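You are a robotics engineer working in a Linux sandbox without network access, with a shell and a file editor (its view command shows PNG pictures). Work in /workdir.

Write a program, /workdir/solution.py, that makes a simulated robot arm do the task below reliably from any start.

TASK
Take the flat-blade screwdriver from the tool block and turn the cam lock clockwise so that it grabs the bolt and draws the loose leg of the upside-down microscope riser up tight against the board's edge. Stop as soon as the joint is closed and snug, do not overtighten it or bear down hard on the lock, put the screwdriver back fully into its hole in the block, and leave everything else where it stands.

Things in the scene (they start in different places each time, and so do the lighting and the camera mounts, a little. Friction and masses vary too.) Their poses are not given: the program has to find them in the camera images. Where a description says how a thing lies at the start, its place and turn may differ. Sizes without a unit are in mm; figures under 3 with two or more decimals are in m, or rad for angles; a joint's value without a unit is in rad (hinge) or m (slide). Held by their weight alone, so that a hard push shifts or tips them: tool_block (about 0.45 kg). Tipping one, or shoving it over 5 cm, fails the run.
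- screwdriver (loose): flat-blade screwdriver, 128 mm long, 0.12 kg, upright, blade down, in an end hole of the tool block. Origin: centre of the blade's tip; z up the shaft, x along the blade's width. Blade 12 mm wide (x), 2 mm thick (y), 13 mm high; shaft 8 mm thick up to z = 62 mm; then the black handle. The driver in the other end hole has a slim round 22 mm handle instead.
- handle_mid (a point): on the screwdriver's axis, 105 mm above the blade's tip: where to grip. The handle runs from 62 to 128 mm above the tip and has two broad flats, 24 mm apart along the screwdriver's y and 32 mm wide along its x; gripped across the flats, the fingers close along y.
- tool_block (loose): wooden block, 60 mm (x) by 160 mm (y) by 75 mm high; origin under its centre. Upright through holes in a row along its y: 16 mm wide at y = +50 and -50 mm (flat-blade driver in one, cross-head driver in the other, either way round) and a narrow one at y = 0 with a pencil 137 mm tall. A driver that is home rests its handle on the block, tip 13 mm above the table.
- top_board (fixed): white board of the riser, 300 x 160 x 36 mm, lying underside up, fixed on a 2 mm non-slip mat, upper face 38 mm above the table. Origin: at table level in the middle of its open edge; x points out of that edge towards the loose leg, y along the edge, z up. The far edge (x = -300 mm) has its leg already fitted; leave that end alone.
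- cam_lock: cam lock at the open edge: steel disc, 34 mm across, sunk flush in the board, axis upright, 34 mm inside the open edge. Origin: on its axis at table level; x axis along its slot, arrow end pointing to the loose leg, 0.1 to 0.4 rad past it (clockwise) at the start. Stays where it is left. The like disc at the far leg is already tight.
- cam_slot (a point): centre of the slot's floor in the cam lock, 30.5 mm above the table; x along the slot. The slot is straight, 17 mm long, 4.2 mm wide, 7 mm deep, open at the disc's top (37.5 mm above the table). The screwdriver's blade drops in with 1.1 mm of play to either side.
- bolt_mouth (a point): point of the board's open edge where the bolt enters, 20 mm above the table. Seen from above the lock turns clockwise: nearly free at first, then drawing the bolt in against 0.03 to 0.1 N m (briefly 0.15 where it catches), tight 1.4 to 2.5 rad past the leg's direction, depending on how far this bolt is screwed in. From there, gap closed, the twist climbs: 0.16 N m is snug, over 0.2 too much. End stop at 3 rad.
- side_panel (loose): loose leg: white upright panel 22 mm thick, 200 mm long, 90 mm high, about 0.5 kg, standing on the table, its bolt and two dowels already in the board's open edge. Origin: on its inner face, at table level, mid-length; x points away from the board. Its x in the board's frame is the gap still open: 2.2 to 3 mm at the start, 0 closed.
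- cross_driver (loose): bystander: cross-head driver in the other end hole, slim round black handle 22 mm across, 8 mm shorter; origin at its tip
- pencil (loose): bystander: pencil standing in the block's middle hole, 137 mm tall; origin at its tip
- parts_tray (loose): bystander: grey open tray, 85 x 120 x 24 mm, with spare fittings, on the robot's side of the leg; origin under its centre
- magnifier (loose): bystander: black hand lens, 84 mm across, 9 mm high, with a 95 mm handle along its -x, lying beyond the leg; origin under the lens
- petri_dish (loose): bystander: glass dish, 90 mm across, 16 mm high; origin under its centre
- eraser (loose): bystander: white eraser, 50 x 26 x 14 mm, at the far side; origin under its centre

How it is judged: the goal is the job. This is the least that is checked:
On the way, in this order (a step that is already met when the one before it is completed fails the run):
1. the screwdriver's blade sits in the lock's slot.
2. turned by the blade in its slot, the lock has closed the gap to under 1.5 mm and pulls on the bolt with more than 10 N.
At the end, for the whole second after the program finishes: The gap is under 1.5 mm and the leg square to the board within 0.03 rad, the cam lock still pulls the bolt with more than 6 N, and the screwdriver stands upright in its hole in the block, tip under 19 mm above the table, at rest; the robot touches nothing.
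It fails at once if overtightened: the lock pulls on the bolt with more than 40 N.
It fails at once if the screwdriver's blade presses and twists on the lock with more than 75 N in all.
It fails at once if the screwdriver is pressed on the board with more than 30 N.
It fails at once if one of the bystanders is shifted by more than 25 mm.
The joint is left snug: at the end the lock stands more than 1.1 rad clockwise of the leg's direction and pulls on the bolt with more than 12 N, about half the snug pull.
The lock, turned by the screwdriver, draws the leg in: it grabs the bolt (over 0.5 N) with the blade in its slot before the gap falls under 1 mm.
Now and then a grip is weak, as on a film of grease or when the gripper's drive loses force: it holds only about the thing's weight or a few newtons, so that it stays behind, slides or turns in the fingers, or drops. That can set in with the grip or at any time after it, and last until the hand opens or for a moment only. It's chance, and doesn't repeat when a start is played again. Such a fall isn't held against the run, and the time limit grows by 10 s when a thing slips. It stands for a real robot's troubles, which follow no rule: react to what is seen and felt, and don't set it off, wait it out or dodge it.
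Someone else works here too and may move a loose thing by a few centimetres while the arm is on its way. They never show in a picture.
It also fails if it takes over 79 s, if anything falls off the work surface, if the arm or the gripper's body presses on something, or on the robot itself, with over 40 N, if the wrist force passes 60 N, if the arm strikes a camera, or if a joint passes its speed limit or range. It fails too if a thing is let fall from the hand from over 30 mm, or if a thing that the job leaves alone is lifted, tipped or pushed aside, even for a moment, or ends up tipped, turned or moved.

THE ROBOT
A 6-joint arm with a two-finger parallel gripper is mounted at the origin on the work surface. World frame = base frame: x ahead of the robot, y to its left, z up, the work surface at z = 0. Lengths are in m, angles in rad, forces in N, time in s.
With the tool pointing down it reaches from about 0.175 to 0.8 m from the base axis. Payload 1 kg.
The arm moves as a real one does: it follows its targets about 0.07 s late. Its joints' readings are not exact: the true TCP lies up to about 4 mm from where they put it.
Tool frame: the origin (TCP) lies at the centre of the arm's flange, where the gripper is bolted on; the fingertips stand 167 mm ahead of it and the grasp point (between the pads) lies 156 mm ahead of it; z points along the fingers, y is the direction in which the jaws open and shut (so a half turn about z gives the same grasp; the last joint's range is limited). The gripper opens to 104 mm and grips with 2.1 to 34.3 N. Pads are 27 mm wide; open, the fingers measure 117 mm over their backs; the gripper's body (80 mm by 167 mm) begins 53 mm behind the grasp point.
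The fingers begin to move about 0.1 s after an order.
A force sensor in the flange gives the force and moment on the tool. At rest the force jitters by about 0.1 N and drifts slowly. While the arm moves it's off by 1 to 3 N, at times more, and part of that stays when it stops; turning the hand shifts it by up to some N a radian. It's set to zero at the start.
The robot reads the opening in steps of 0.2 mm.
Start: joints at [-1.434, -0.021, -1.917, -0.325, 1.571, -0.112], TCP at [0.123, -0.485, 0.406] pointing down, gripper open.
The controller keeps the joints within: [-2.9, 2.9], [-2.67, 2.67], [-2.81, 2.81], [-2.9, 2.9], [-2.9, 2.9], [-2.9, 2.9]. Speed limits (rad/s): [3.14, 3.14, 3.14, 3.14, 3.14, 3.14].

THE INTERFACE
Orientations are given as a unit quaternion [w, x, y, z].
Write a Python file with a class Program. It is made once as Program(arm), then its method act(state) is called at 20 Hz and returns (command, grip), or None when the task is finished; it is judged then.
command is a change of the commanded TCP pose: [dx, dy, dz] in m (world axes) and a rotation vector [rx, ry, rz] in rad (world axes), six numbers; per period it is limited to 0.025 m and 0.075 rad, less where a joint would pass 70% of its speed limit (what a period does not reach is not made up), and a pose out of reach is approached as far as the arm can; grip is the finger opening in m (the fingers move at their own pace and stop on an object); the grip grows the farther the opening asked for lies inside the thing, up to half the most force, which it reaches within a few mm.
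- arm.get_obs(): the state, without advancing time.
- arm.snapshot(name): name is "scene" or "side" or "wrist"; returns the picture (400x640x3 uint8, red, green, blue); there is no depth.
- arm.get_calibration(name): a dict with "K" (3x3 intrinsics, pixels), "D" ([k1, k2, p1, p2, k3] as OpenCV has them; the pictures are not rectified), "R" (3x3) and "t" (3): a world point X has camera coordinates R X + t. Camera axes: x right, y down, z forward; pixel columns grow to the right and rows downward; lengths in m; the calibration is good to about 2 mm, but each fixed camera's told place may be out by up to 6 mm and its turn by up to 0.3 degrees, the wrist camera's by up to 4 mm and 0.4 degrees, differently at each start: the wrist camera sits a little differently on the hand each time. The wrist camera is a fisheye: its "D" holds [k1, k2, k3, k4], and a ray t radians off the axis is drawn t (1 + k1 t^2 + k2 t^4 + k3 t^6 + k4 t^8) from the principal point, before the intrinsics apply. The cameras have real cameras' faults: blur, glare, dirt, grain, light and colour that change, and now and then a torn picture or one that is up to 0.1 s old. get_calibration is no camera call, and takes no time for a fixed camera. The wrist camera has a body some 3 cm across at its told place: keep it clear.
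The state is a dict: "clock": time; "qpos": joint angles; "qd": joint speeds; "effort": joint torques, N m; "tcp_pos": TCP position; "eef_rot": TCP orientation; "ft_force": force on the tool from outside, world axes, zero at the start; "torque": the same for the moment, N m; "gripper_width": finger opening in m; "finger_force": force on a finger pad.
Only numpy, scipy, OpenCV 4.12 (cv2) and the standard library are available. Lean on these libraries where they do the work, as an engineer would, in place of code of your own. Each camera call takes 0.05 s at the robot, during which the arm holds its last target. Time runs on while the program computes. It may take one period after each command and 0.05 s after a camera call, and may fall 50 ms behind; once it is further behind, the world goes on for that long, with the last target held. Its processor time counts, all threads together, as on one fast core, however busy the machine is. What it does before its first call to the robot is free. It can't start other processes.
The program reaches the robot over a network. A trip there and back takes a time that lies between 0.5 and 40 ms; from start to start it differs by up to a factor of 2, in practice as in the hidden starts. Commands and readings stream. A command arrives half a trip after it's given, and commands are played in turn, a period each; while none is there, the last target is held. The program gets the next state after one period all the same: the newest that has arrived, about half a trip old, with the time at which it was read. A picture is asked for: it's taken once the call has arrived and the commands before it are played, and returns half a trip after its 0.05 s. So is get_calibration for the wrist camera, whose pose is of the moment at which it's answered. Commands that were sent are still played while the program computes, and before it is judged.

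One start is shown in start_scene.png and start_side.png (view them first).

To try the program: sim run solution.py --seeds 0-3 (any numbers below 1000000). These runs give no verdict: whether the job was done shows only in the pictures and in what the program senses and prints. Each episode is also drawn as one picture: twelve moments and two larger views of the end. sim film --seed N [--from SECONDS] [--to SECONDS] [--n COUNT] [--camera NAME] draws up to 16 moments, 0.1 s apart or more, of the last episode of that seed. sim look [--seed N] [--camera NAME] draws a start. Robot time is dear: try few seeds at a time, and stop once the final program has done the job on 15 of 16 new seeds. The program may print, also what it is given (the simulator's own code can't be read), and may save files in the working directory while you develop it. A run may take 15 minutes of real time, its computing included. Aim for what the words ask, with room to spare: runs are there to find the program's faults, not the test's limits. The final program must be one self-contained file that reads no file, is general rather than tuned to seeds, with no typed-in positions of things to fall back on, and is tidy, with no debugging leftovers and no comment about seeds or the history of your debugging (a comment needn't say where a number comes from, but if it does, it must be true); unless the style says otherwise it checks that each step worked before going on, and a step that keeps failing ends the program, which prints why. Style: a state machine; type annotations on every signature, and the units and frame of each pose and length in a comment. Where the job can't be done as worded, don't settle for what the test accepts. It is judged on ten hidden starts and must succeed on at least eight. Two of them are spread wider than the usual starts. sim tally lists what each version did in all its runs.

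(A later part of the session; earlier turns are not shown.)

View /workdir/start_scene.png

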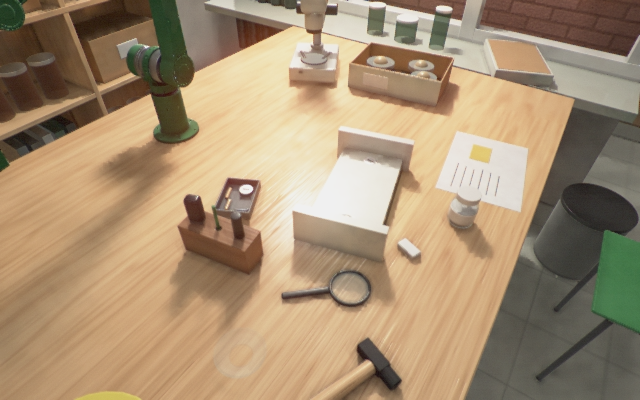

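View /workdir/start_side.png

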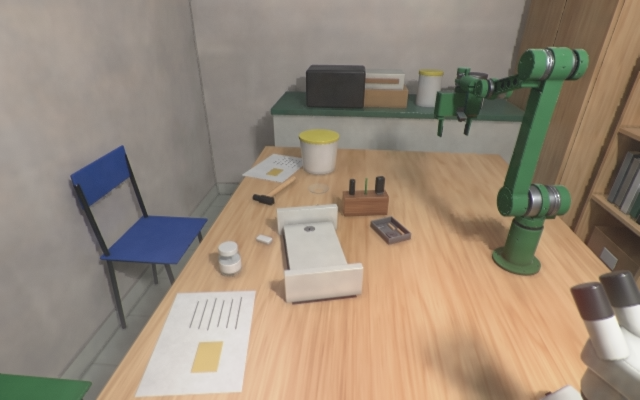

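```bash
cd /workdir; cat > solution.py <<'E'
"""Tighten the riser's cam lock with the flat-blade screwdriver and put the screwdriver back.

Things are found by fitting the edges of simple models to the pictures: coarsely with the fixed
cameras, finely with the wrist camera, whose mounting error is solved for along the way.

Units are m, rad, N, N m and s. Unless a comment names another frame, poses are in the world frame.
A "place" is [x, y, z, yaw] of an upright thing's origin. A "hold" is [x, y, slide, lean], the way
the screwdriver sits in the hand (see in_hand).
"""
from __future__ import annotations

from collections import Counter, deque
from dataclasses import dataclass, field
from enum import Enum, auto
from typing import Any, Callable, Generator, Optional, Sequence, TypeVar

import cv2
import numpy as np
from scipy.linalg import block_diag
from scipy.spatial import ConvexHull
from scipy.spatial.transform import Rotation

Array = np.ndarray
Command = tuple[Array, float]
Result = TypeVar("Result")
Steps = Generator[Command, None, Result]    # one command per period, then a result

cv2.setNumThreads(1)

# ------------------------------------------------------------------ constants

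PERIOD = 0.05            # s
CAMERAS = ("scene", "side", "wrist")
EDGE_NOISE = 1.5         # pixels, error of one edge point, widened because neighbours err alike

GRASP_Z = 0.156          # m, tool frame: flange to the middle of the pads
HANDLE_MID = 0.105       # m, screwdriver frame: tip to where it is gripped
HANDLE_WIDTH = 0.024     # m, across the flats
LOCK_X = 0.116           # m, riser frame (origin under the board's middle, x to the loose leg)
LOCK_INSET = 0.034       # m, lock's axis to the board's open edge
HOLE_Y = 0.05            # m, block frame; the flat-blade driver's hole is taken to be at +y

# Heights of the blade's tip, m, world frame; with an empty hand, where the tip would be.
HOME_Z = 0.013           # at rest in the block
SLOT_FLOOR_Z = 0.0305
LOCK_TOP_Z = 0.0375
BLOCK_TOP_Z = 0.075
LOOK_Z = 0.072           # the empty fingers clear all that stands in the block
CARRY_Z = 0.150          # the tip clears all that stands in the block

# Finger openings, m.
WIDE, AROUND, LOOSE, SHUT = 0.104, 0.044, 0.032, 0.012

SLOT_START = (0.1, 0.4)  # rad clockwise of the leg's direction: where the slot may point at the start
EARLIEST_TIGHT = 1.3     # rad, the same way: up to here a high twist is only the lock catching
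LAST_ANGLE = 2.95        # rad, the same way: just short of the end stop
SNUG_TWIST = 0.165       # N m
MOST_TWIST = 0.185       # N m
TOUCH_FORCE = 1.6        # N, felt as a touch while creeping
BUMP_FORCE = 6.0         # N, felt as a bump while moving
FIRM_GRIP = 9.0          # N on a pad

# ------------------------------------------------------------------ geometry


def wrap(angle: float, period: float = 2 * np.pi) -> float:
    """The angle (rad) brought within half a period of zero."""
    return (angle + period / 2) % period - period / 2


def heading(yaw: float) -> Array:
    """Horizontal unit vector (3,) at the given yaw (rad)."""
    return np.array([np.cos(yaw), np.sin(yaw), 0.0])


def transform(rotation: Array, shift: Sequence[float]) -> Array:
    """4x4 pose from a rotation matrix and a shift (m)."""
    pose = np.eye(4)
    pose[:3, :3], pose[:3, 3] = rotation, shift
    return pose


def apply(pose: Array, points: Array) -> Array:
    """Points (..., 3; m) carried by a 4x4 pose."""
    return points @ pose[:3, :3].T + pose[:3, 3]


def nudge(twist: Sequence[float]) -> Array:
    """4x4 pose from [shift (m), rotation vector (rad)]."""
    return transform(cv2.Rodrigues(np.array(twist[3:], float))[0], twist[:3])


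def upright(place: Sequence[float]) -> Array:
    """4x4 pose of a place [x, y, z (m), yaw (rad)]."""
    return nudge([*place[:3], 0, 0, place[3]])


def beside(place: Array, x: float, y: float) -> Array:
    """The place shifted by x and y (m) along its own axes."""
    return np.r_[apply(upright(place), np.array([x, y, 0.0])), place[3]]


def at_height(place: Array, z: float) -> Array:
    """The place with its height set to z (m, world)."""
    return np.array([place[0], place[1], z, place[3]])


def in_hand(hold: Sequence[float]) -> Array:
    """Screwdriver -> tool pose (4x4, m) of a hold.

    x, y: shift from between the pads (m, tool frame); slide: how far it has slid out along its
    shaft (m); lean: turn about the tool's y (rad). All zero is a square grip at the handle's middle.
    """
    return nudge([hold[0], hold[1], GRASP_Z, 0, hold[3], 0]) @ nudge([0, 0, HANDLE_MID + hold[2], np.pi, 0, 0])


def easy_yaw(place: Array, yaw: float) -> float:
    """The yaw (rad), give or take half turns, that keeps the last joint nearest mid-range at a place."""
    azimuth = np.arctan2(place[1], place[0])
    return azimuth + wrap(yaw - azimuth, np.pi)


# ------------------------------------------------------------------ models


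class Solid:
    """A convex body, given by its corners (m, frame of the thing it belongs to)."""

    def __init__(self, corners: Array, creases: bool = False) -> None:
        hull = ConvexHull(corners)
        pairs = [(i, j, np.delete(hull.simplices[i], k))
                 for i, row in enumerate(hull.neighbors) for k, j in enumerate(row)
                 if i < j and hull.equations[i, :3] @ hull.equations[j, :3] < 0.9999]
        self.corners, self.creases = corners, creases
        self.planes = np.unique(hull.equations.round(7), axis=0)
        self.ends = corners[np.array([pair[2] for pair in pairs])]
        self.faces = hull.equations[np.array([pair[:2] for pair in pairs])]

    def edges(self, eye: Array) -> Array:
        """End points (n, 2, 3) of the silhouette, and of the creases if wanted, seen from the eye point."""
        front = self.faces[..., :3] @ eye + self.faces[..., 3] > 0
        return self.ends[front.any(1) if self.creases else front[:, 0] != front[:, 1]]

    def hides(self, eye: Array, points: Array) -> Array:
        """Which points (n, 3) lie in or behind the body, seen from the eye point."""
        skin = 2e-4     # m; keeps a body from hiding its own edges
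        start = self.planes[:, :3] @ eye + self.planes[:, 3] + skin
        slope = (points - eye) @ self.planes[:, :3].T + 1e-12
        crossing = -start / slope
        enter = np.where(slope < 0, crossing, 0.0).max(1)
        leave = np.where(slope > 0, crossing, 1.0).min(1)
        return enter < np.minimum(leave, 1.0)


@dataclass
class Model:
    """What a thing looks like, in its own frame (m)."""
    solids: list[Solid]                                  # their edges are looked for
    covers: list[Solid] = field(default_factory=list)    # these only hide things
    marks: Array = field(default_factory=lambda: np.zeros((0, 2, 3)))   # further segments to look for


def box(x: Sequence[float], y: Sequence[float], z: Sequence[float], creases: bool = True) -> Solid:
    """Box from its extents (m) along the three axes."""
    return Solid(np.array([[i, j, k] for i in x for j in y for k in z], float), creases)


def ring(radius: float, z: float, x: float = 0.0, y: float = 0.0, count: int = 24) -> Array:
    """Points (count, 3) of a horizontal circle; all lengths in m."""
    return np.array([[x, y, z] + radius * heading(a) for a in np.arange(count) * 2 * np.pi / count])


def post(radius: float, low: float, high: float, y: float = 0.0) -> Solid:
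    """Upright cylinder; all lengths in m."""
    return Solid(np.r_[ring(radius, low, y=y, count=12), ring(radius, high, y=y, count=12)])


def loop(points: Array) -> Array:
    """Segments (n, 2, 3) of the closed line through the points."""
    return np.stack([points, np.roll(points, -1, 0)], 1)


def handle_section(z: float, inset: float = 0.0) -> Array:
    """Outline (16, 3) of the flat handle at z above the tip, drawn in by `inset`; all in m."""
    return np.array([[sx * 0.009, sy * 0.0047, z] + (0.0066 - inset) * heading((k + step / 3) * np.pi / 2)
                     for k, (sx, sy) in enumerate([(1, 1), (-1, 1), (-1, -1), (1, -1)]) for step in range(4)])


def gripper_parts(opening: float) -> list[Solid]:
    """The gripper's body and fingers (m, tool frame) as far as they block the view, at an opening (m)."""
    inner, outer = opening / 2 - 0.003, opening / 2 + 0.013
    return [box((-0.02, 0.02), (-0.09, 0.09), (0.0, 0.095)),
            *(box((-0.016, 0.016), (side * inner, side * outer), (0.09, 0.171)) for side in (-1, 1))]


# Riser frame, m.
BORE_RADIUS = 0.0177
RISER = Model([box((-0.15, 0.15), (-0.08, 0.08), (0.002, 0.038)),
               box((0.1526, 0.1746), (-0.1, 0.1), (0, 0.09)),
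               box((-0.172, -0.15), (-0.1, 0.1), (0.002, 0.09))],
              marks=np.concatenate([loop(ring(BORE_RADIUS, 0.038, x)) for x in (-LOCK_X, LOCK_X)]))
# Lock frame, m.
LOCK = Model([], marks=np.r_[loop(ring(BORE_RADIUS, 0.038)),
                             loop(np.array([[x * 0.0085, y * 0.0021, LOCK_TOP_Z]
                                            for x, y in ((-1, -1), (1, -1), (1, 1), (-1, 1))]))])
# Loose leg's frame, m.
LEG = Model([box((0, 0.022), (-0.1, 0.1), (0, 0.09))], covers=[box((-0.3, -0.001), (-0.08, 0.08), (0, 0.038))])
# Screwdriver frame, m.
HANDLE = Solid(np.r_[handle_section(0.062, 0.005), handle_section(0.071), handle_section(0.1235),
                     handle_section(0.128, 0.0025)])
FLAT_HANDLE = Model([HANDLE], marks=loop(handle_section(0.1235, -0.0001)))
ROUND_HANDLE = Model([post(0.0106, 0.062, 0.119)], marks=loop(ring(0.0107, 0.119)))
DRIVER = Model([HANDLE, post(0.004, 0.013, 0.063), box((-0.006, 0.006), (-0.001, 0.001), (0, 0.013), False)],
               marks=FLAT_HANDLE.marks)
# Block frame, m: before the two drivers are told apart; with the flat one at home; without it.
BLOCK_BODY = box((-0.03, 0.03), (-0.08, 0.08), (0, BLOCK_TOP_Z))
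CROSS_DRIVER = post(0.0106, BLOCK_TOP_Z, 0.132, -HOLE_Y)
ANY_BLOCK = Model([BLOCK_BODY, *(post(0.013, BLOCK_TOP_Z, 0.137, y) for y in (-HOLE_Y, HOLE_Y))])
FULL_BLOCK = Model([BLOCK_BODY, CROSS_DRIVER], covers=[post(0.018, BLOCK_TOP_Z, 0.142, HOLE_Y)])
EMPTY_BLOCK = Model([BLOCK_BODY, CROSS_DRIVER], marks=loop(ring(0.008, BLOCK_TOP_Z, y=HOLE_Y)))

# ------------------------------------------------------------------ pictures and fitting


def sample(image: Array, pixels: Array) -> Array:
    """The image's values at pixels (rows, columns, 2), interpolated."""
    return cv2.remap(image, pixels.astype(np.float32), None, cv2.INTER_LINEAR, borderMode=cv2.BORDER_REPLICATE)


class Camera:
    """Turns a camera's pictures into ideal pinhole pictures."""

    def __init__(self, calibration: dict[str, Array], fisheye: bool) -> None:
        matrix, distortion = np.array(calibration["K"]), np.array(calibration["D"])
        if fisheye:
            self.matrix = np.array([[420.0, 0, 359.5], [0, 420.0, 219.5], [0, 0, 1]])
            self.map, _ = cv2.convertMaps(*cv2.fisheye.initUndistortRectifyMap(
                matrix, distortion, np.eye(3), self.matrix, (720, 440), cv2.CV_32FC1), cv2.CV_32FC2)
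        else:
            self.matrix = matrix
            self.map, _ = cv2.initUndistortRectifyMap(matrix, distortion, None, matrix, (640, 400), cv2.CV_32FC2)
        self.valid = ((self.map > 4) & (self.map < [635, 395])).all(2)

    def develop(self, pictures: Sequence[Array]) -> Array:
        """Mean of the pictures, undistorted, as floats."""
        return sample(np.mean(pictures, axis=0, dtype=np.float32), self.map)


class Shot:
    """One undistorted picture and where it was taken from."""

    def __init__(self, name: str, camera: Camera, pictures: Sequence[Array], told: Array, hand: Array,
                 parts: Sequence[Solid]) -> None:
        self.name, self.camera = name, camera
        self.told = told        # world -> camera as the robot tells it, 4x4, m
        self.hand = hand        # tool -> world, 4x4, m
        self.parts = parts      # what blocks the view, m, tool frame
        self.image = cv2.GaussianBlur(camera.develop(pictures), (0, 0), 0.8)
        self.floor = 1.0 + 0.12 * float(np.percentile(self.image[::8, ::8], 90))   # grey levels taken as dark
        level = np.log(cv2.GaussianBlur(self.image, (0, 0), 0.75) + self.floor)
        gx, gy = (cv2.Sobel(level, cv2.CV_32F, dx, 1 - dx, scale=1 / 8) for dx in (1, 0))
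        xx, yy, xy = (cv2.transform(a * b, np.ones((1, 3))) for a, b in ((gx, gx), (gy, gy), (gx, gy)))
        norm = xx + yy + 0.06 ** 2
        # Per pixel the edge's strength (0..1) times the cosine and the sine of twice its direction.
        self.edges = cv2.merge([(xx - yy) / norm, 2 * xy / norm])

    def pixels(self, points: Array) -> Array:
        """Pixels (..., 2) of points (..., 3; m, camera frame)."""
        matrix = self.camera.matrix.astype(points.dtype)
        return points[..., :2] / points[..., 2:] * matrix.diagonal()[:2] + matrix[:2, 2]


@dataclass
class Outline:
    """Points on a model's edges that a shot should show."""
    shot: Shot
    points: Array      # (n, 3), m, model frame
    pixels: Array      # (n, 2)
    normals: Array     # (n, 2), across the edge in the picture

    def find_edges(self, reach: float) -> tuple[Array, Array]:
        """Per point the offset (pixels) to the best edge within reach, and its weight (0..1)."""
        steps = np.arange(-reach - 1, reach + 1.01, 0.5)
        along = self.normals[:, ::-1] * [1, -1]
        lines = self.pixels[:, None] + steps[:, None] * self.normals[:, None]
        profile = sum(sample(self.shot.image, lines + k * along[:, None]) for k in (-1.2, 0, 1.2)) / 3
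        slope = np.linalg.norm(profile[:, 2:] - profile[:, :-2], axis=2)
        contrast = slope / (np.linalg.norm(profile[:, 1:-1], axis=2) + 1.7 * self.shot.floor)
        before, middle, after = slope[:, :-2], slope[:, 1:-1], slope[:, 2:]
        steps, contrast = steps[2:-2], contrast[:, 1:-1]
        merit = ((middle >= before) & (middle > after)) * contrast * np.exp(-(steps / reach) ** 2)
        best = np.arange(len(merit)), merit.argmax(1)
        fraction = 0.5 * (before[best] - after[best]) / (before[best] - 2 * middle[best] + after[best] - 1e-9)
        weight = (merit[best] > 0) * np.clip((contrast[best] - 0.015) / 0.06, 0, 1)
        return steps[best[1]] + 0.5 * np.clip(fraction, -1, 1), weight


@dataclass
class Fit:
    """An estimate and how well the pictures bear it out."""
    value: Array       # a place (m, rad, world), unless the caller fits something else
    support: float     # about the share of the model's edges that the pictures show there


class Vision:
    """Fits models to shots and, in doing so, learns how each camera's told pose is off."""

    def __init__(self) -> None:
        # Per camera [shift (m), rotation vector (rad)] in its own frame.
        self.error = np.zeros(6 * len(CAMERAS))
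        self.covariance = np.diag(np.repeat([0.004, 0.003, 0.004, 0.003, 0.0025, 0.004], 3) ** 2)

    def view(self, shot: Shot, error: Optional[Array] = None) -> Array:
        """Corrected world -> camera pose (4x4, m) of a shot."""
        first = 6 * CAMERAS.index(shot.name)
        return nudge((self.error if error is None else error)[first:first + 6]) @ shot.told

    def plan_view(self, shot: Shot, corner: Array, cell: float, size: tuple[int, int]) -> Array:
        """The shot laid on the level plane through `corner` (m, world): `size` cells of `cell` m in x and y."""
        view = self.view(shot)
        homography = shot.camera.matrix @ np.c_[view[:3, :2] * cell, apply(view, corner)]
        return cv2.warpPerspective(shot.image, homography, size, flags=cv2.INTER_LINEAR | cv2.WARP_INVERSE_MAP)

    def outline(self, shot: Shot, model: Model, pose: Array, spacing: float,
                error: Optional[Array] = None) -> Outline:
        """The model's visible edges, a point every `spacing` pixels; pose: model -> world, 4x4, m."""
        to_camera, to_tool = self.view(shot, error) @ pose, np.linalg.inv(shot.hand) @ pose
        eye = np.linalg.inv(to_camera)[:3, 3]
        ends = np.concatenate([solid.edges(eye) for solid in model.solids] + [model.marks])
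        ends = ends[apply(to_camera, ends)[..., 2].min(1) > 0.03]
        span = np.diff(shot.pixels(apply(to_camera, ends)), axis=1)[:, 0]
        length = np.linalg.norm(span, axis=1) + 1e-9
        total = np.cumsum(length)
        stations = np.arange(spacing / 2, total[-1] if len(total) else 0, spacing)
        edge = np.searchsorted(total, stations)
        back = ((total[edge] - stations) / length[edge])[:, None]
        points = back * ends[edge, 0] + (1 - back) * ends[edge, 1]
        pixels = shot.pixels(apply(to_camera, points))
        height, width = shot.camera.valid.shape
        u, v = pixels.round().astype(int).T
        keep = (u > 3) & (u < width - 4) & (v > 3) & (v < height - 4)
        keep[keep] = shot.camera.valid[v[keep], u[keep]]
        for solid in model.solids + model.covers:
            keep &= ~solid.hides(eye, points)
        for solid in shot.parts:
            keep &= ~solid.hides(apply(to_tool, eye), apply(to_tool, points))
        normals = (span / length[:, None])[edge][:, ::-1] * [1, -1]
        return Outline(shot, points[keep], pixels[keep], normals[keep])

    def scores(self, shots: Sequence[Shot], model: Model, poses: Sequence[Array], shifts: Array, step: float,
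               spacing: float) -> Array:
        """Edge score (poses, shifts) of the model at each pose (4x4) moved by each shift (m, world).

        step: distance (m) between neighbouring shifts; spacing: pixels between edge points.
        """
        total = np.zeros((len(poses), len(shifts)))
        for shot in shots:
            view = self.view(shot)
            depth = max(apply(view, poses[0][:3, 3])[2], 0.1)
            edges = cv2.GaussianBlur(shot.edges, (0, 0), max(0.5, 0.4 * step * shot.camera.matrix[0, 0] / depth))
            moved = (shifts @ view[:3, :3].T).astype(np.float32)[:, None]
            for row, pose in zip(total, poses):
                line = self.outline(shot, model, pose, spacing)
                if len(line.points):
                    found = sample(edges, shot.pixels(apply(view @ pose, line.points).astype(np.float32) + moved))
                    nx, ny = line.normals.T
                    wanted = np.c_[nx * nx - ny * ny, 2 * nx * ny].astype(np.float32)
                    row += found.reshape(len(shifts), -1) @ wanted.ravel() / max(len(nx), 20)
        return total / len(shots)

    def search(self, shots: Sequence[Shot], model: Model, place: Array, reach: float, step: float,
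               turns: Sequence[float], spacing: float = 6.0) -> Fit:
        """Best place on a level grid (reach, step: m; turns: rad) around `place`."""
        axis = np.arange(-reach, reach + step / 2, step)
        shifts = np.array([[x, y, 0] for x in axis for y in axis])
        scores = self.scores(shots, model, [upright(place + [0, 0, 0, turn]) for turn in turns], shifts, step, spacing)
        k, i = np.unravel_index(scores.argmax(), scores.shape)
        return Fit(place + [*shifts[i], turns[k]], float(scores[k, i]))

    def refine(self, shots: Sequence[Shot], model: Model, start: Array, slack: Sequence[float],
               reaches: Sequence[float] = (5, 3, 2), spacing: float = 4.0, learn: bool = False,
               pose_of: Callable[[Array], Array] = upright, hints: Sequence[Array] = ()) -> Fit:
        """Robust Gauss-Newton fit of a model's pose, and of the cameras' errors, to the shots' edges.

        slack: how far each entry of `start` may be off (standard deviations); reaches: edge search
        range (pixels) of each round; learn: keep what the fit says about the cameras; pose_of: gives
        model -> world (4x4, m) from the entries; hints: per shot, where to look in the first round.
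        """
        size = len(start)
        prior = np.r_[start, self.error]
        stiffness = np.linalg.inv(block_diag(np.diag(np.square(slack)), self.covariance))
        state, information, support = prior, stiffness, 0.0

        def misfit(line: Outline, at: Array) -> Array:
            seen = apply(self.view(line.shot, at[size:]) @ pose_of(at[:size]), line.points)
            return ((line.shot.pixels(seen) - line.pixels) * line.normals).sum(1)

        for reach in reaches:
            rows = []
            for shot, hint in zip(shots, hints or [state[:size]] * len(shots)):
                line = self.outline(shot, model, pose_of(hint), spacing, state[size:])
                if len(line.points):
                    offset, weight = line.find_edges(reach)
                    here, jacobian = misfit(line, state), np.zeros((len(offset), len(state)))
                    first = size + 6 * CAMERAS.index(shot.name)
                    for k in [*range(size), *range(first, first + 6)]:
                        jacobian[:, k] = (misfit(line, state + 1e-6 * np.eye(len(state))[k]) - here) / 1e-6
                    rows.append((jacobian, offset - here, weight))
            if not rows:
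                break
            jacobian, offset, weight = (np.concatenate(column) for column in zip(*rows))
            change = np.zeros(len(state))
            for scale in np.geomspace(20 if hints else reach / 2, max(0.6, reach / 5), 6):
                trust = weight / (1 + ((offset - jacobian @ change) / scale) ** 2) / EDGE_NOISE ** 2
                information = stiffness + jacobian.T @ (trust[:, None] * jacobian)
                change = np.linalg.solve(information, jacobian.T @ (trust * offset) + stiffness @ (prior - state))
            state, hints = state + change, ()
            support = float(np.mean((weight > 0.3) & (np.abs(offset - jacobian @ change) < 1.0)))
        if learn:
            self.error, self.covariance = state[size:], np.linalg.inv(information)[size:, size:]
        return Fit(state[:size], support)


# ------------------------------------------------------------------ finding the things

# Plan of all that the arm can reach in front of it: corner (m, world), cell (m), cells in x and y.
PLAN_CORNER, PLAN_CELL, PLAN_SIZE = np.array([-0.1, -0.8, 0.038]), 0.005, (200, 320)


def colour_plans(vision: Vision, shots: Sequence[Shot]) -> tuple[Array, Array]:
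    """Plans (0..1) of where all shots see something whiter, and something darker red, than the table."""
    whites, reds = [], []
    x, y = np.meshgrid(*(PLAN_CORNER[k] + PLAN_CELL * np.arange(PLAN_SIZE[k]) for k in (0, 1)))
    in_reach = (np.hypot(x, y) > 0.15) & (np.hypot(x, y) < 0.85)
    for shot in shots:
        plan = vision.plan_view(shot, PLAN_CORNER, PLAN_CELL, PLAN_SIZE)
        seen = (plan.max(2) > 0) & in_reach
        level = np.log(plan + 0.3 * shot.floor)
        table = np.median(level[seen], axis=0)
        r, g, b = np.moveaxis(level - table, 2, 0)
        whites.append(seen * np.clip(2 * (b - r) / max(table[0] - table[2], 0.1), 0, 1) * np.clip(1 + b / 0.4, 0, 1))
        reds.append(seen * np.clip((r - g) / 0.15, 0, 1) * np.clip(-g / 0.3, 0, 1))
    return np.min(whites, 0).astype(np.float32), np.min(reds, 0).astype(np.float32)


def patches(plan: Array, length: float, width: float, count: int) -> list[Array]:
    """Places of the rectangles, `length` (x) by `width` (y) in m, that stand out most in a plan."""
    margin = 0.03   # m
    half = int((np.hypot(length, width) / 2 + margin) / PLAN_CELL)
    x, y = np.meshgrid(*[np.arange(-half, half + 1) * PLAN_CELL] * 2)
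    yaws = np.arange(0, np.pi, np.pi / 24)
    responses = []
    for c, s in zip(np.cos(yaws), np.sin(yaws)):
        beyond = np.maximum(np.abs(c * x + s * y) - length / 2, np.abs(c * y - s * x) - width / 2)
        inside, around = beyond < 0, (beyond > 0.008) & (beyond < margin)
        responses.append(cv2.filter2D(plan, -1, (inside / inside.sum() - around / around.sum()).astype(np.float32)))
    best, turn = np.max(responses, 0), np.argmax(responses, 0)
    places = []
    for _ in range(count):
        row, column = np.unravel_index(best.argmax(), best.shape)
        places.append(np.array([*(PLAN_CORNER[:2] + PLAN_CELL * np.array([column, row])), 0, yaws[turn[row, column]]]))
        cv2.circle(best, (int(column), int(row)), int(0.12 / PLAN_CELL), -1.0, -1)
    return places


def find_riser(vision: Vision, shots: Sequence[Shot], white: Array) -> Fit:
    """The riser's rough place, either way round, from the fixed cameras."""
    found = [vision.search(shots, RISER, place, 0.048, 0.004, np.arange(-0.15, 0.16, 0.03), 8)
             for place in patches(white, 0.34, 0.17, 2)]
    best = max(found, key=lambda fit: fit.support)
    return vision.refine(shots, RISER, best.value, [0.01, 0.01, 1e-4, 0.05], (6, 4, 3, 2))


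def find_block(vision: Vision, shots: Sequence[Shot], red: Array) -> Fit:
    """The block's rough place, either way round, from the fixed cameras."""
    found = [vision.search(shots, ANY_BLOCK, place, 0.024, 0.004, np.arange(-0.36, 0.37, 0.06))
             for place in patches(red, 0.06, 0.16, 3)]
    best = max(found, key=lambda fit: fit.support)
    return vision.refine(shots, ANY_BLOCK, best.value, [0.01, 0.01, 1e-4, 0.1], (6, 4, 3, 2))


def track_block(vision: Vision, shots: Sequence[Shot], model: Model, block: Array) -> Fit:
    """The block's place now, given where it was: someone may have moved it since."""
    near = vision.search(shots, model, block, 0.006, 0.002, (-0.03, 0, 0.03)).value
    far = vision.search(shots, model, block, 0.064, 0.004, np.arange(-0.42, 0.43, 0.06), 9).value
    far = vision.search(shots, model, far, 0.006, 0.002, (-0.03, 0, 0.03)).value
    stayed, moved = (vision.refine(shots, model, place, [0.004, 0.004, 0.001, 0.04]) for place in (near, far))
    return moved if moved.support > stayed.support + 0.03 else stayed


def find_flat_handle(vision: Vision, shots: Sequence[Shot], block: Array) -> Fit:
    """Place of the screwdriver in the block's +y hole; support: how much better a flat handle fits than a round one."""
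    hole = at_height(beside(block, 0, HOLE_Y), block[2] + HOME_Z)
    flat = vision.search(shots, FLAT_HANDLE, hole, 0.003, 0.001, np.arange(0, np.pi, np.pi / 24), 3)
    return Fit(flat.value, flat.support - vision.search(shots, ROUND_HANDLE, hole, 0.003, 0.001, (0,), 3).support)


def flat_end_forward(vision: Vision, shots: Sequence[Shot], block: Array) -> tuple[Array, Array]:
    """The block's place, turned so that the flat handle is at its +y, and the screwdriver's place."""
    ways = [(place, find_flat_handle(vision, shots, place)) for place in (block, block + [0, 0, 0, np.pi])]
    place, handle = max(ways, key=lambda way: way[1].support)
    return place, handle.value


def find_slot(vision: Vision, shots: Sequence[Shot], lock: Array) -> tuple[float, float]:
    """Yaw (rad, up to half a turn) of the dark bar on the lock, and how clear it is (0..1)."""
    cell, half = 0.0004, 30     # m, cells
    x, y = np.meshgrid(*[np.arange(-half, half + 1) * cell] * 2)
    inner = np.hypot(x, y) < 0.009
    corner = lock[:3] + [-half * cell, -half * cell, LOCK_TOP_Z]
    plans = [vision.plan_view(shot, corner, cell, x.shape).sum(2)[inner] for shot in shots]
    yaws = np.arange(0, np.pi, 0.01)[:, None]
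    bars = np.exp(-((np.cos(yaws) * y[inner] - np.sin(yaws) * x[inner]) / 0.0024) ** 2)
    bars -= bars.mean(1, keepdims=True)
    bars /= np.linalg.norm(bars, axis=1, keepdims=True)
    matches = np.array([bars @ (plan.mean() - plan) / (np.linalg.norm(plan - plan.mean()) + 1.0) for plan in plans])
    best = (matches * matches.max(1, keepdims=True) ** 2).sum(0).argmax()
    return float(yaws[best, 0]), float(matches[:, best].max())


def measure_gap(vision: Vision, shot: Shot, edge: Array) -> float:
    """Distance (m) of the loose leg from the board's open edge, whose place is `edge`."""
    fit = vision.refine([shot], LEG, np.array([0.0012, 0.0]), [0.003, 0.005],
                        pose_of=lambda value: upright(edge) @ upright([value[0], 0, 0, value[1]]))
    return float(fit.value[0])


def measure_hold(vision: Vision, shots: Sequence[Shot], hold: Array) -> Array:
    """The hold that the shots show; `hold` itself unless the screwdriver has clearly moved in the fingers."""
    hand = shots[-1].hand
    slides, leans = np.arange(-20, 37) * 0.001, hold[3] + np.arange(-10, 11) * 0.03
    poses = [hand @ in_hand([*hold[:3], lean]) for lean in leans]
    scores = np.vstack([vision.scores(shots, DRIVER, [pose], -slides[:, None] * pose[:3, 2], 0.001, 2)
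                        for pose in poses])
    same = (np.abs(leans - hold[3]) < 0.05)[:, None] & (np.abs(slides) < 0.0035)
    if scores[~same].max() < scores[same].max() + 0.03:
        return hold
    k, i = np.unravel_index(scores.argmax(), scores.shape)
    return np.array([hold[0], hold[1], hold[2] + slides[i], leans[k]])


# ------------------------------------------------------------------ the robot


class Dropped(Exception):
    """The screwdriver has left the fingers."""


class Robot:
    """Moves the blade's tip (or, with an empty hand, where it would be) and tells what it feels."""

    def __init__(self, arm: Any, state: dict[str, Any]) -> None:
        self.arm = arm
        self.cameras: dict[str, Camera] = {}
        self.opening = WIDE                 # m, as ordered
        self.holding = False
        self.hold = np.zeros(4)
        self.history: deque[Array] = deque(maxlen=8)    # newest [force (N), moment (N m)], offset removed
        self.idle: list[Array] = []                     # [yaw terms, raw reading] while touching nothing
        self.offset = np.zeros((3, 6))                  # the sensor's offset per yaw term
        self.zero = np.zeros(6)
        self.sense(state)
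        self.goal = np.r_[self.hand[:3, 3] - [0, 0, GRASP_Z + HANDLE_MID], self.yaw]    # place ordered for the tip
        self.sent = self.hand_for(self.goal, self.hold)                                 # tool -> world as ordered

    @staticmethod
    def hand_for(place: Array, hold: Array) -> Array:
        """Tool -> world pose (4x4, m) that stands the screwdriver, held so, at a place."""
        return upright(place) @ np.linalg.inv(in_hand(hold))

    def sense(self, state: dict[str, Any]) -> None:
        """Takes in the newest state."""
        self.hand = transform(Rotation.from_quat(state["eef_rot"], scalar_first=True).as_matrix(), state["tcp_pos"])
        self.yaw = float(np.arctan2(self.hand[0, 1], -self.hand[1, 1]))
        self.width, self.pad_force = float(state["gripper_width"]), float(state["finger_force"])
        self.reading = np.r_[1, np.sin(self.yaw), np.cos(self.yaw), state["ft_force"], state["torque"]]
        self.history.append(self.reading[3:] - self.reading[:3] @ self.offset)

    @property
    def tip(self) -> Array:
        """Where the blade's tip is (m, world)."""
        return (self.hand @ in_hand(self.hold))[:3, 3]

    @property
    def grip_is_firm(self) -> bool:
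        """Whether the pads lie on the handle's flats and press well."""
        return abs(self.width - HANDLE_WIDTH) < 0.001 and self.pad_force > FIRM_GRIP

    def learn_offset(self) -> None:
        """Fits the force sensor's offset, which varies with the hand's yaw, to the idle readings."""
        idle = np.array(self.idle)
        self.offset = np.linalg.lstsq(idle[:, :3], idle[:, 3:], rcond=None)[0]

    def tare(self) -> None:
        """Takes the present load as none; the twist is left to the fitted offset, which is steadier."""
        self.zero = np.mean(list(self.history)[-5:], axis=0) * [1, 1, 1, 1, 1, 0]

    def load(self, count: int) -> tuple[Array, float]:
        """Force (N, world) on the tip and twist (N m) about the upright through it, over `count` readings."""
        wrench = np.mean(list(self.history)[-count:], axis=0) - self.zero
        x, y, z = self.tip - self.hand[:3, 3]
        # The moment tells the sideways force far more finely than the force reading does.
        force = np.array([(wrench[4] + x * wrench[2]) / z, (y * wrench[2] - wrench[3]) / z, wrench[2]])
        return force, float(wrench[5] - x * force[1] + y * force[0])

    def shoot(self, names: Sequence[str] = CAMERAS, count: int = 1) -> list[Shot]:
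        """A shot from each named camera, each the mean of `count` pictures; the arm must be at rest."""
        raw = []
        for name in names:
            pictures = [self.arm.snapshot(name) for _ in range(count)]
            raw.append((name, pictures, self.arm.get_calibration(name)))
        self.sense(self.arm.get_obs())
        parts = gripper_parts(self.width)
        shots = []
        for name, pictures, calibration in raw:
            if name not in self.cameras:
                self.cameras[name] = Camera(calibration, fisheye=name == "wrist")
            told = transform(calibration["R"], calibration["t"])
            shots.append(Shot(name, self.cameras[name], pictures, told, self.hand, parts))
        return shots

    def step(self, goal: Array) -> Steps[None]:
        """One period, ordering the tip to a place close by."""
        target = self.hand_for(goal, self.hold)
        turn = Rotation.from_matrix(target[:3, :3] @ self.sent[:3, :3].T).as_rotvec()
        command = np.r_[target[:3, 3] - self.sent[:3, 3], turn]
        self.goal, self.sent = goal, target
        yield command, self.opening
        if self.holding and self.width < HANDLE_WIDTH - 0.005:
            self.holding = False
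            raise Dropped

    def wait(self, seconds: float) -> Steps[None]:
        """Stands still."""
        for _ in range(round(seconds / PERIOD)):
            yield from self.step(self.goal)

    def move(self, place: Array, speed: float = 0.35, settle: float = 0.35, hold: Optional[Array] = None,
             idle: bool = False) -> Steps[None]:
        """Smooth straight move of the tip to a place, at up to `speed` m/s, then `settle` s of rest.

        hold: the hold to go by from now on; idle: nothing is touched, so the readings show the offset.
        """
        start, end = np.r_[self.goal, self.hold], np.r_[place, self.hold if hold is None else hold]
        way = np.linalg.norm(self.hand_for(end[:4], end[4:])[:3, 3] - self.sent[:3, 3])
        way = max(way, np.linalg.norm(end[:3] - start[:3]))
        turn = np.hypot(end[3] - start[3], end[7] - start[7])
        count = int(np.ceil(max(0.25, 1.5 * way / speed, 1.5 * turn / 1.4) / PERIOD))
        for share in np.arange(1, count + 1) / count:
            between = start + share * share * (3 - 2 * share) * (end - start)
            self.hold = between[4:]
            yield from self.step(between[:4])
            if idle:
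                self.idle.append(self.reading)
        yield from self.wait(settle)

    def travel(self, place: Array, height: float, speed: float = 0.35) -> Steps[None]:
        """Up to `height` (m) if below it, across, and to the place; makes up what the joints fell short of."""
        if self.goal[2] < height - 0.005:
            yield from self.move(at_height(self.goal, height), 0.2, 0)
        if place[2] < height - 0.005:
            yield from self.move(at_height(place, height), speed, 0, idle=True)
        yield from self.move(place, speed if place[2] > height - 0.005 else 0.2, idle=True)
        for _ in range(2):
            if np.abs(self.hand - self.sent).max() > 0.012 or np.abs(self.hand - self.sent)[:3, 3].max() > 0.005:
                yield from self.wait(0.5)
                yield from self.catch_up()

    def catch_up(self) -> Steps[None]:
        """Sends again whatever part of the ordered motion the hand, now at rest, has not made."""
        turn = Rotation.from_matrix(self.sent[:3, :3] @ self.hand[:3, :3].T).as_rotvec()
        missing = np.r_[self.sent[:3, 3] - self.hand[:3, 3], turn * (np.linalg.norm(turn) > 0.004)]
        count = int(np.ceil(np.abs(missing / np.repeat([0.005, 0.03], 3)).max()))
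        for _ in range(count):
            yield missing / count, self.opening

    def lower(self, z: float, speed: float, limit: float) -> Steps[bool]:
        """Lowers the tip to z (m) at `speed` m/s; stops and eases off if it feels over `limit` N. True if so."""
        pace, rest = 0.0, 0
        while rest < 3:
            pace = min(speed, pace + 0.008, np.sqrt(0.3 * max(self.goal[2] - z, 0)) + 0.002)
            rest += self.goal[2] <= z
            yield from self.step(at_height(self.goal, max(self.goal[2] - pace * PERIOD, min(z, self.goal[2]))))
            if self.load(2)[0][2] > limit:
                yield from self.step(at_height(self.goal, max(self.goal[2], self.tip[2])))
                return True
        return False

    def comply(self, rise: float = 0.0, turn: float = 0.0) -> Steps[None]:
        """One period of rising (m/s) and turning (rad/s, anticlockwise), giving way to sideways force."""
        force = self.load(2)[0][:2]
        give = 0.0005 * np.clip(force - np.clip(force, -0.25, 0.25), -4, 4)     # m/s
        yield from self.step(self.goal + PERIOD * np.r_[give, rise, turn])

    def raise_gently(self, z: float, speed: float) -> Steps[None]:
        """Raises the tip to z (m) at up to `speed` m/s; starts slowly, as joints that reverse throw it sideways."""
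        start = self.goal[2]
        while self.goal[2] < z - 1e-4:
            risen, left = self.goal[2] - start, z - self.goal[2]
            yield from self.comply(min(speed, 0.004 + 3 * risen, np.sqrt(0.3 * left), left / PERIOD))

    def set_fingers(self, opening: float) -> Steps[None]:
        """Orders an opening (m) and waits until the fingers have stopped."""
        self.opening, self.holding = opening, False
        yield from self.wait(0.3)
        for _ in range(20):
            before = self.width
            yield from self.wait(0.1)
            if abs(self.width - before) < 0.0003:
                break

    def grip(self, tip_z: float) -> Steps[bool]:
        """Closes the hand on the handle of the screwdriver whose tip is at tip_z (m). True if the grip is firm."""
        yield from self.set_fingers(SHUT)
        self.holding = self.width > HANDLE_WIDTH - 0.005
        self.adopt(np.array([0, 0, self.hold[2] + self.tip[2] - tip_z, self.hold[3]]))
        return self.grip_is_firm

    def adopt(self, hold: Array) -> None:
        """Goes by another slide from now on, without moving the hand."""
        self.goal = self.goal - [0, 0, hold[2] - self.hold[2], 0]
        self.hold = np.array([*self.hold[:2], hold[2], self.hold[3]])


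# ------------------------------------------------------------------ the task


class State(Enum):
    """The steps of the job; each has a method of the same name in Program."""
    LOOK = auto()
    SURVEY_LOCK = auto()
    FIND_DRIVER = auto()
    GRASP = auto()
    LIFT = auto()
    CARRY = auto()
    INSERT = auto()
    TURN = auto()
    REGRIP = auto()
    WITHDRAW = auto()
    RETURN = auto()
    STOW = auto()
    CHECK_HOME = auto()
    DONE = auto()


class GiveUp(Exception):
    """The job cannot go on; the message says why."""


MOST_TRIES = 5      # of any one state
# Where to try next when the tip lands beside the opening: [x, y (m, screwdriver frame), yaw (rad)].
SLOT_TRIES = ((0, 0, 0), (0, 0.0012, 0), (0, -0.0012, 0), (0.0035, 0, 0), (-0.0035, 0, 0), (0, 0, 0.14),
              (0, 0, -0.14), (0, 0.0024, 0), (0, -0.0024, 0))
HOLE_TRIES = ((0, 0), (0.003, 0), (-0.003, 0), (0.006, 0), (-0.006, 0), (0, 0.004), (0, -0.004))


class Program:
    """The state machine. Each state is a generator of commands that returns the next state."""

    def __init__(self, arm: Any) -> None:
        self.arm = arm
        self.vision = Vision()
        self.robot: Robot
        self.steps: Optional[Steps[None]] = None
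        self.state = State.LOOK
        self.tries: Counter[State] = Counter()
        self.trouble = ""                   # why the last step had to be done again
        self.overview: list[Shot] = []      # the fixed cameras' shots with the arm out of the way
        # Places, m and rad, world frame.
        self.riser = np.zeros(4)
        self.block = np.zeros(4)
        self.driver = np.zeros(4)           # as it stands in the block
        self.slot = np.zeros(4)             # its yaw is the hand's yaw that fits the blade in
        self.edge = np.zeros(4)             # middle of the board's open edge, x towards the leg
        self.leg_yaw = 0.0                  # rad: the hand's yaw when the slot points at the leg
        self.start_gap = 0.0                # m, as the wrist camera measures it
        self.turning_done = False
        self.complaint = ""                 # what is wrong with the joint, if anything

    def act(self, state: dict[str, Any]) -> Optional[Command]:
        """The command for this period, or None when the job is over."""
        if self.steps is None:
            self.robot = Robot(self.arm, state)
            self.steps = self.run()
        else:
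            self.robot.sense(state)
        return next(self.steps, None)

    def run(self) -> Steps[None]:
        """Runs the states in turn until the job is done or one of them keeps failing."""
        try:
            while self.state is not State.DONE:
                self.tries[self.state] += 1
                if self.tries[self.state] > MOST_TRIES:
                    raise GiveUp(f"it keeps failing: {self.trouble}")
                try:
                    self.state = yield from getattr(self, self.state.name.lower())()
                except Dropped:
                    self.state = self.retry(State.CHECK_HOME, "the screwdriver slipped out of the fingers")
            print(f"Not done: {self.complaint}." if self.complaint else "Done: the joint is snug, the screwdriver home.")
        except GiveUp as reason:
            print(f"Gave up in {self.state.name}: {reason}.")

    def retry(self, state: State, trouble: str) -> State:
        """Notes what went wrong and returns the state that deals with it."""
        self.trouble = trouble
        print(f"{self.state.name}: {trouble}")
        return state

    @property
    def hole(self) -> Array:
        """Place (m, rad, world) of the flat-blade driver's hole, with the yaw at which the hand works there."""
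        hole = beside(self.block, 0, HOLE_Y)
        return np.r_[hole[:3], easy_yaw(hole, hole[3] + np.pi / 2)]

    def update_block(self, shots: Sequence[Shot], model: Model) -> float:
        """Finds the block again; returns how far (m) its hole is from where it was thought to be."""
        before, fit = self.hole, track_block(self.vision, shots, model, self.block)
        if fit.support < 0.3:
            return 0.0
        self.block = fit.value
        return float(np.linalg.norm((self.hole - before)[:2]))

    def check_hold(self, shots: Sequence[Shot]) -> Optional[Array]:
        """The new hold if the screwdriver has slipped in the fingers, else None."""
        hold = measure_hold(self.vision, shots, self.robot.hold)
        if hold is self.robot.hold:
            return None
        print(f"{self.state.name}: the screwdriver has slipped to {1000 * hold[2]:.0f} mm, {hold[3]:.2f} rad")
        self.robot.adopt(hold)
        return hold

    def look(self) -> Steps[State]:
        """Finds the riser and the block with the fixed cameras."""
        self.overview = self.robot.shoot(("scene", "side"), 2)
        white, red = colour_plans(self.vision, self.overview)
        riser, block = find_riser(self.vision, self.overview, white), find_block(self.vision, self.overview, red)
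        if min(riser.support, block.support) < 0.35:
            yield from self.robot.wait(0.5)
            return self.retry(State.LOOK, "the riser or the block is not to be seen")
        self.riser, self.block = riser.value, block.value
        # Both ends look alike from afar: the one nearer the block is surveyed first.
        if heading(self.riser[3]) @ (self.block - self.riser)[:3] < 0:
            self.riser[3] += np.pi
        return State.SURVEY_LOCK

    def survey_lock(self) -> Steps[State]:
        """Views the lock from three sides by turning the hand above it as it will turn with the blade.

        That gives the lock's place, the wrist camera's error and the force sensor's offset.
        """
        robot, vision = self.robot, self.vision
        lock = beside(self.riser, LOCK_X, 0)
        leg_yaw = easy_yaw(lock, lock[3] - np.pi / 2) + np.pi / 2
        shots = []
        for angle in (2.9, 1.55, 0.2):
            yield from robot.travel(np.r_[lock[:2], LOOK_Z, leg_yaw - angle], LOOK_Z)
            shots += robot.shoot(("wrist",), 2)
        yield from robot.catch_up()
        hints = [vision.search([shot], RISER, self.riser, 0.028, 0.002, (-0.02, 0, 0.02), 8).value for shot in shots]
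        riser = vision.refine(shots + self.overview, RISER, np.mean(hints, 0), [0.004, 0.004, 0.002, 0.02],
                              (4, 4, 3, 2), 5, learn=True, hints=hints + [self.riser] * 2)
        if riser.support < 0.4:
            self.vision = Vision()
            return self.retry(State.LOOK, "the wrist camera does not find the riser")
        self.riser = riser.value
        lock = beside(self.riser, LOCK_X, 0)
        yaw, clarity = find_slot(vision, shots, lock)
        angle = wrap(lock[3] - yaw, np.pi) if clarity > 0.5 else np.mean(SLOT_START)
        if abs(angle - np.mean(SLOT_START)) > 0.55:
            self.riser[3] += np.pi
            return self.retry(State.SURVEY_LOCK, "this lock is tight already")
        angle = float(np.clip(angle, *SLOT_START))
        lock = vision.refine(shots, LOCK, lock - [0, 0, 0, angle], [0.002, 0.002, 0.0005, 0.01], (3, 2, 2), 1.5,
                             learn=True).value
        self.leg_yaw = leg_yaw + wrap(self.riser[3] - leg_yaw, np.pi)
        self.slot = np.r_[lock[:3], self.leg_yaw - angle]
        self.edge = beside(np.r_[lock[:3], self.riser[3]], LOCK_INSET, 0)
        self.start_gap = float(np.mean([measure_gap(vision, shot, self.edge) for shot in shots[:2]]))
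        block = vision.refine(self.overview, ANY_BLOCK, self.block, [0.005, 0.005, 0.001, 0.05]).value
        self.block, _ = flat_end_forward(vision, self.overview, block)
        return State.FIND_DRIVER

    def find_driver(self) -> Steps[State]:
        """Views the flat handle from the side and from above."""
        robot, vision = self.robot, self.vision
        robot.opening = WIDE
        hole = self.hole
        azimuth = np.arctan2(hole[1], hole[0])
        aside = np.clip(hole[3] + np.copysign(1.2, robot.goal[3] - hole[3]), azimuth - 2.5, azimuth + 2.5)
        yield from robot.travel(np.r_[hole[:2], LOOK_Z, aside], LOOK_Z)
        first = robot.shoot()
        self.update_block(first, FULL_BLOCK)
        yield from robot.travel(at_height(self.hole, LOOK_Z), LOOK_Z)
        second = robot.shoot()
        if self.update_block(second, FULL_BLOCK) > 0.004:
            return self.retry(State.FIND_DRIVER, "the block has moved")
        shots = first + second
        block = vision.refine(shots, FULL_BLOCK, self.block, [0.003, 0.003, 0.002, 0.03])
        self.block, driver = flat_end_forward(vision, shots, block.value)
        if self.block[3] != block.value[3]:
            return self.retry(State.FIND_DRIVER, "the flat handle is at the other end")
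        handle = vision.refine(shots, FLAT_HANDLE, driver, [0.001, 0.001, 0.001, 0.1], (3, 2, 2), 2)
        if block.support < 0.3 or handle.support < 0.25:
            _, red = colour_plans(vision, second[:2])
            self.block, _ = flat_end_forward(vision, second[:2], find_block(vision, second[:2], red).value)
            return self.retry(State.FIND_DRIVER, "the flat handle is not to be seen")
        vision.refine(shots, FULL_BLOCK, self.block, [0.003, 0.003, 0.002, 0.03], (2,), learn=True)
        self.driver = np.r_[handle.value[:3], hole[3] + wrap(handle.value[3] - hole[3], np.pi)]
        return State.GRASP

    def grasp(self) -> Steps[State]:
        """Grips the handle across its flats."""
        robot = self.robot
        robot.opening = AROUND
        yield from robot.move(at_height(self.driver, HOME_Z + 0.045), 0.1, 0.25)
        robot.tare()
        if (yield from robot.lower(HOME_Z, 0.06, BUMP_FORCE)):
            return self.retry(State.FIND_DRIVER, "the fingers bumped into something")
        yield from robot.wait(0.2)
        if self.update_block(robot.shoot(), FULL_BLOCK) > 0.005:
            return self.retry(State.FIND_DRIVER, "the block has moved")
        for _ in range(3):
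            if (yield from robot.grip(HOME_Z)):
                return State.LIFT
            print(f"GRASP: poor grip, {1000 * robot.width:.1f} mm at {robot.pad_force:.1f} N")
            yield from robot.set_fingers(AROUND)
        return self.retry(State.FIND_DRIVER, "no firm grip on the flats")

    def lift(self) -> Steps[State]:
        """Draws the screwdriver up and checks that it came along while its hole can still catch it."""
        robot = self.robot
        robot.tare()
        yield from robot.raise_gently(BLOCK_TOP_Z - 0.015, 0.06)
        yield from robot.wait(0.2)
        if self.check_hold(robot.shoot()) is None and robot.grip_is_firm:
            return State.CARRY
        yield from self.seat()
        return self.retry(State.CHECK_HOME, "the grip is weak")

    def carry(self) -> Steps[State]:
        """Brings the blade over the slot, high enough for a screwdriver that has slid down."""
        robot = self.robot
        yield from robot.travel(at_height(self.slot, LOCK_TOP_Z + 0.037), CARRY_Z, 0.3)
        robot.learn_offset()
        hold = self.check_hold(robot.shoot())
        yield from robot.move(at_height(self.slot, LOCK_TOP_Z + (0.003 if hold is None else 0.007)), 0.08, 0.45, hold)
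        return State.INSERT

    def insert(self) -> Steps[State]:
        """Creeps into the slot, stopping just short of its floor; feels around if the blade lands on the lock."""
        robot = self.robot
        robot.tare()
        for x, y, turn in SLOT_TRIES:
            if x or y or turn:
                yield from robot.raise_gently(robot.tip[2] + 0.002, 0.01)
                yield from robot.move(at_height(beside(self.slot, x, y), robot.goal[2]) + [0, 0, 0, turn], 0.02, 0.25)
                robot.tare()
            touched = yield from robot.lower(SLOT_FLOOR_Z + 0.0006, 0.007, TOUCH_FORCE)
            if not touched or robot.tip[2] < (SLOT_FLOOR_Z + LOCK_TOP_Z) / 2:
                return State.TURN
            print(f"INSERT: the blade landed at {1000 * robot.tip[2]:.1f} mm")
        yield from robot.raise_gently(LOCK_TOP_Z + 0.01, 0.03)
        return self.retry(State.CARRY, "the blade does not go into the slot")

    def turn(self) -> Steps[State]:
        """Turns clockwise, slower as the twist climbs, until the joint is closed and snug."""
        robot = self.robot
        enough = SNUG_TWIST
        while not self.turning_done:
            angle, twist = self.leg_yaw - robot.goal[3], robot.load(6)[1]
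            if not robot.grip_is_firm:
                yield from self.unwind()
                return self.retry(State.REGRIP, "the handle gives in the fingers")
            if twist > (enough if angle > EARLIEST_TIGHT else MOST_TWIST):
                yield from robot.wait(0.25)
                drawn = self.start_gap - measure_gap(self.vision, robot.shoot(("wrist",), 2)[0], self.edge)
                print(f"TURN: {twist:.3f} N m at {angle:.2f} rad, leg drawn in by {1000 * drawn:.1f} mm")
                closed = drawn > 0.0012 and angle > EARLIEST_TIGHT
                self.turning_done, enough = closed or twist > MOST_TWIST, MOST_TWIST
                if self.turning_done and not closed:
                    self.complaint = "the lock is tight but the gap does not look closed"
            elif angle > LAST_ANGLE:
                self.turning_done, self.complaint = True, "the lock reached its end without getting tight"
            else:
                yield from robot.comply(turn=-np.interp(robot.load(3)[1], (0.07, 0.13), (0.32, 0.09)))
        yield from self.unwind()
        return State.WITHDRAW

    def unwind(self) -> Steps[None]:
        """Turns back until the blade is slack in the slot; the lock stays where it is."""
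        robot = self.robot
        start = robot.goal[3]
        while robot.goal[3] < start + 0.4 and (robot.load(2)[1] > 0.03 or robot.width > HANDLE_WIDTH + 0.0005):
            yield from robot.comply(turn=0.3)
        for turn in [0.3] * 5 + [0.0] * 5:
            yield from robot.comply(turn=turn)
        self.slot[3] = robot.goal[3]

    def regrip(self) -> Steps[State]:
        """Stands the screwdriver in the slot, opens the fingers a little around it and grips afresh."""
        robot = self.robot
        yield from robot.lower(SLOT_FLOOR_Z, 0.007, BUMP_FORCE / 2)
        yield from robot.set_fingers(LOOSE)
        yield from robot.move(at_height(robot.goal, SLOT_FLOOR_Z), 0.04, 0.25, np.zeros(4))
        if not (yield from robot.grip(SLOT_FLOOR_Z)):
            if not robot.holding:
                raise Dropped
            return self.retry(State.REGRIP, "the new grip is poor")
        yield from robot.raise_gently(SLOT_FLOOR_Z + 0.0006, 0.005)
        return State.WITHDRAW if self.turning_done else State.TURN

    def withdraw(self) -> Steps[State]:
        """Lifts the blade out of the slot and checks that the screwdriver came along."""
        robot = self.robot
        if not robot.grip_is_firm:
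            return self.retry(State.REGRIP, "the grip is weak")
        yield from robot.raise_gently(LOCK_TOP_Z + 0.003, 0.012)
        yield from robot.wait(0.2)
        hold = self.check_hold(robot.shoot())
        if hold is not None and robot.tip[2] < LOCK_TOP_Z - 0.002:
            return self.retry(State.REGRIP, "the screwdriver stayed behind")
        if hold is not None:
            yield from robot.move(at_height(robot.goal, LOCK_TOP_Z + 0.015), 0.08, 0, hold)
        return State.RETURN

    def return_(self) -> Steps[State]:
        """Brings the blade over its hole, wherever the block is now."""
        robot = self.robot
        yield from robot.travel(at_height(self.hole, CARRY_Z), CARRY_Z, 0.3)
        shots = robot.shoot()
        hold = self.check_hold(shots)
        if self.update_block(shots, EMPTY_BLOCK) > 0.004 or hold is not None:
            yield from robot.move(at_height(self.hole, CARRY_Z), 0.15, 0, hold)
        yield from robot.move(at_height(self.hole, BLOCK_TOP_Z + 0.02), 0.15)
        shots = robot.shoot()
        hold = self.check_hold(shots)
        if self.update_block(shots, EMPTY_BLOCK) > 0.006:
            return self.retry(State.RETURN, "the block has moved")
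        yield from robot.move(at_height(self.hole, BLOCK_TOP_Z + (0.004 if hold is None else 0.007)), 0.05, 0.35, hold)
        return State.STOW

    def stow(self) -> Steps[State]:
        """Creeps into the hole, feeling around if the blade lands on the block, and seats the screwdriver."""
        robot = self.robot
        robot.tare()
        for x, y in HOLE_TRIES:
            if x or y:
                yield from robot.raise_gently(robot.tip[2] + 0.003, 0.012)
                yield from robot.move(at_height(beside(self.hole, x, y), robot.goal[2]), 0.03, 0.25)
                robot.tare()
            if not (yield from robot.lower(BLOCK_TOP_Z - 0.008, 0.012, TOUCH_FORCE)):
                yield from self.seat()
                return State.CHECK_HOME
            print(f"STOW: the blade landed at {1000 * robot.tip[2]:.1f} mm")
        yield from robot.raise_gently(BLOCK_TOP_Z + 0.01, 0.03)
        return self.retry(State.RETURN, "the blade does not go into the hole")

    def seat(self) -> Steps[None]:
        """With the blade in the hole: lowers the handle onto the block and lets go."""
        robot = self.robot
        yield from robot.lower(HOME_Z + 0.005, 0.05, BUMP_FORCE)
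        yield from robot.lower(HOME_Z - 0.004, 0.01, TOUCH_FORCE)
        yield from robot.set_fingers(AROUND)

    def check_home(self) -> Steps[State]:
        """Backs away upwards and checks that the screwdriver stands fully in its hole."""
        robot = self.robot
        yield from robot.set_fingers(AROUND)
        yield from robot.raise_gently(robot.goal[2] + 0.006, 0.05)
        yield from robot.move(at_height(robot.goal, max(robot.goal[2], LOOK_Z)), 0.12, 0.1, np.zeros(4))
        robot.opening = WIDE
        yield from robot.travel(at_height(self.hole, LOOK_Z), LOOK_Z)
        shots = robot.shoot()
        self.update_block(shots, FULL_BLOCK)
        handle = self.vision.refine(shots, FLAT_HANDLE, find_flat_handle(self.vision, shots, self.block).value,
                                    [0.002, 0.002, 0.003, 0.1], spacing=2)
        if handle.support < 0.25 or handle.value[2] > self.block[2] + HOME_Z + 0.005:
            raise GiveUp("the screwdriver is not in its hole")
        return State.DONE if self.turning_done else State.FIND_DRIVER
E
sed -i 's/State\.RETURN/State.BRING_BACK/g; s/^    RETURN = auto/    BRING_BACK = auto/; s/def return_(/def bring_back(/' solution.py
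cat > wrap.py <<'E'


import pickle, time
np.set_printoptions(precision=4, suppress=True, linewidth=200)
_P = Program
_print = print
_clock = [0.0]
def print(*a): _print(f"[{_clock[0]:.1f}]", *a)
class Spy:
    def __init__(s, arm): s.arm = arm
    def __getattr__(s, k): return getattr(s.arm, k)
class Program(_P):
    def __init__(s, arm):
        super().__init__(arm); s.log = []; s.raw = []; s.last = None; s.line = []; s.fault = None; s.t0 = {}; s.key = None
        def keep(fn):
            def shoot(r, *a, **k):
                sh = fn(r, *a, **k)
                s.raw.append(dict(ph=s.state.name, t=_clock[0], hold=r.hold.copy(), err=s.vision.error.copy(), cov=s.vision.covariance.copy(), block=s.block.copy(), width=r.width,
                                  shots=[(x.name, x.told, x.hand, x._pics) for x in sh]))
                return sh
            return shoot
        Robot.shoot = keep(Robot.shoot)
        si = Shot.__init__
        def init(x, name, camera, pictures, *a): x._pics = pictures; si(x, name, camera, pictures, *a)
        Shot.__init__ = init
    def act(s, st):
        _clock[0] = st['clock']
        c = super().act(st); r = s.robot
        if s.state != s.last: s.line.append(f"{s.state.name}@{st['clock']:.1f}"); s.last = s.state; s.t0.setdefault(s.state.name, st['clock'])
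        if s.key is None: s.key = f'{s.block[0]:.2f}_{s.block[1]:.2f}'
        F, T = r.load(1)
        s.log.append(dict(st, ph=s.state.name, goal=r.goal.copy(), tip=r.tip, F=F, T=T, hold=r.hold.copy(), holding=r.holding))
        if c is not None and 'inject' in globals(): c = inject(s, st, c)
        if c is None:
            _print(s.key, ' '.join(s.line))
            H = [l['finger_force'] for l in s.log if l['holding']]
            if H: _print('min pad', round(min(H), 1), 'bright', round(float(s.raw[1]['shots'][0][3][0].mean())), 'slot', round(s.leg_yaw - s.log[len(s.log)//4]['goal'][3], 2), 'gap0', round(s.start_gap * 1e3, 1))
            pickle.dump(dict(raw=s.raw, log=s.log, cal={n: s.arm.get_calibration(n) for n in CAMERAS}, **{k: getattr(s, k) for k in 'riser block driver slot edge leg_yaw'.split()}), open(f'd/r_{s.key}.pkl', 'wb'))
        return c
E
cat solution.py wrap.py > dev.py; time sim run dev.py --seeds 0,1,3,5
```

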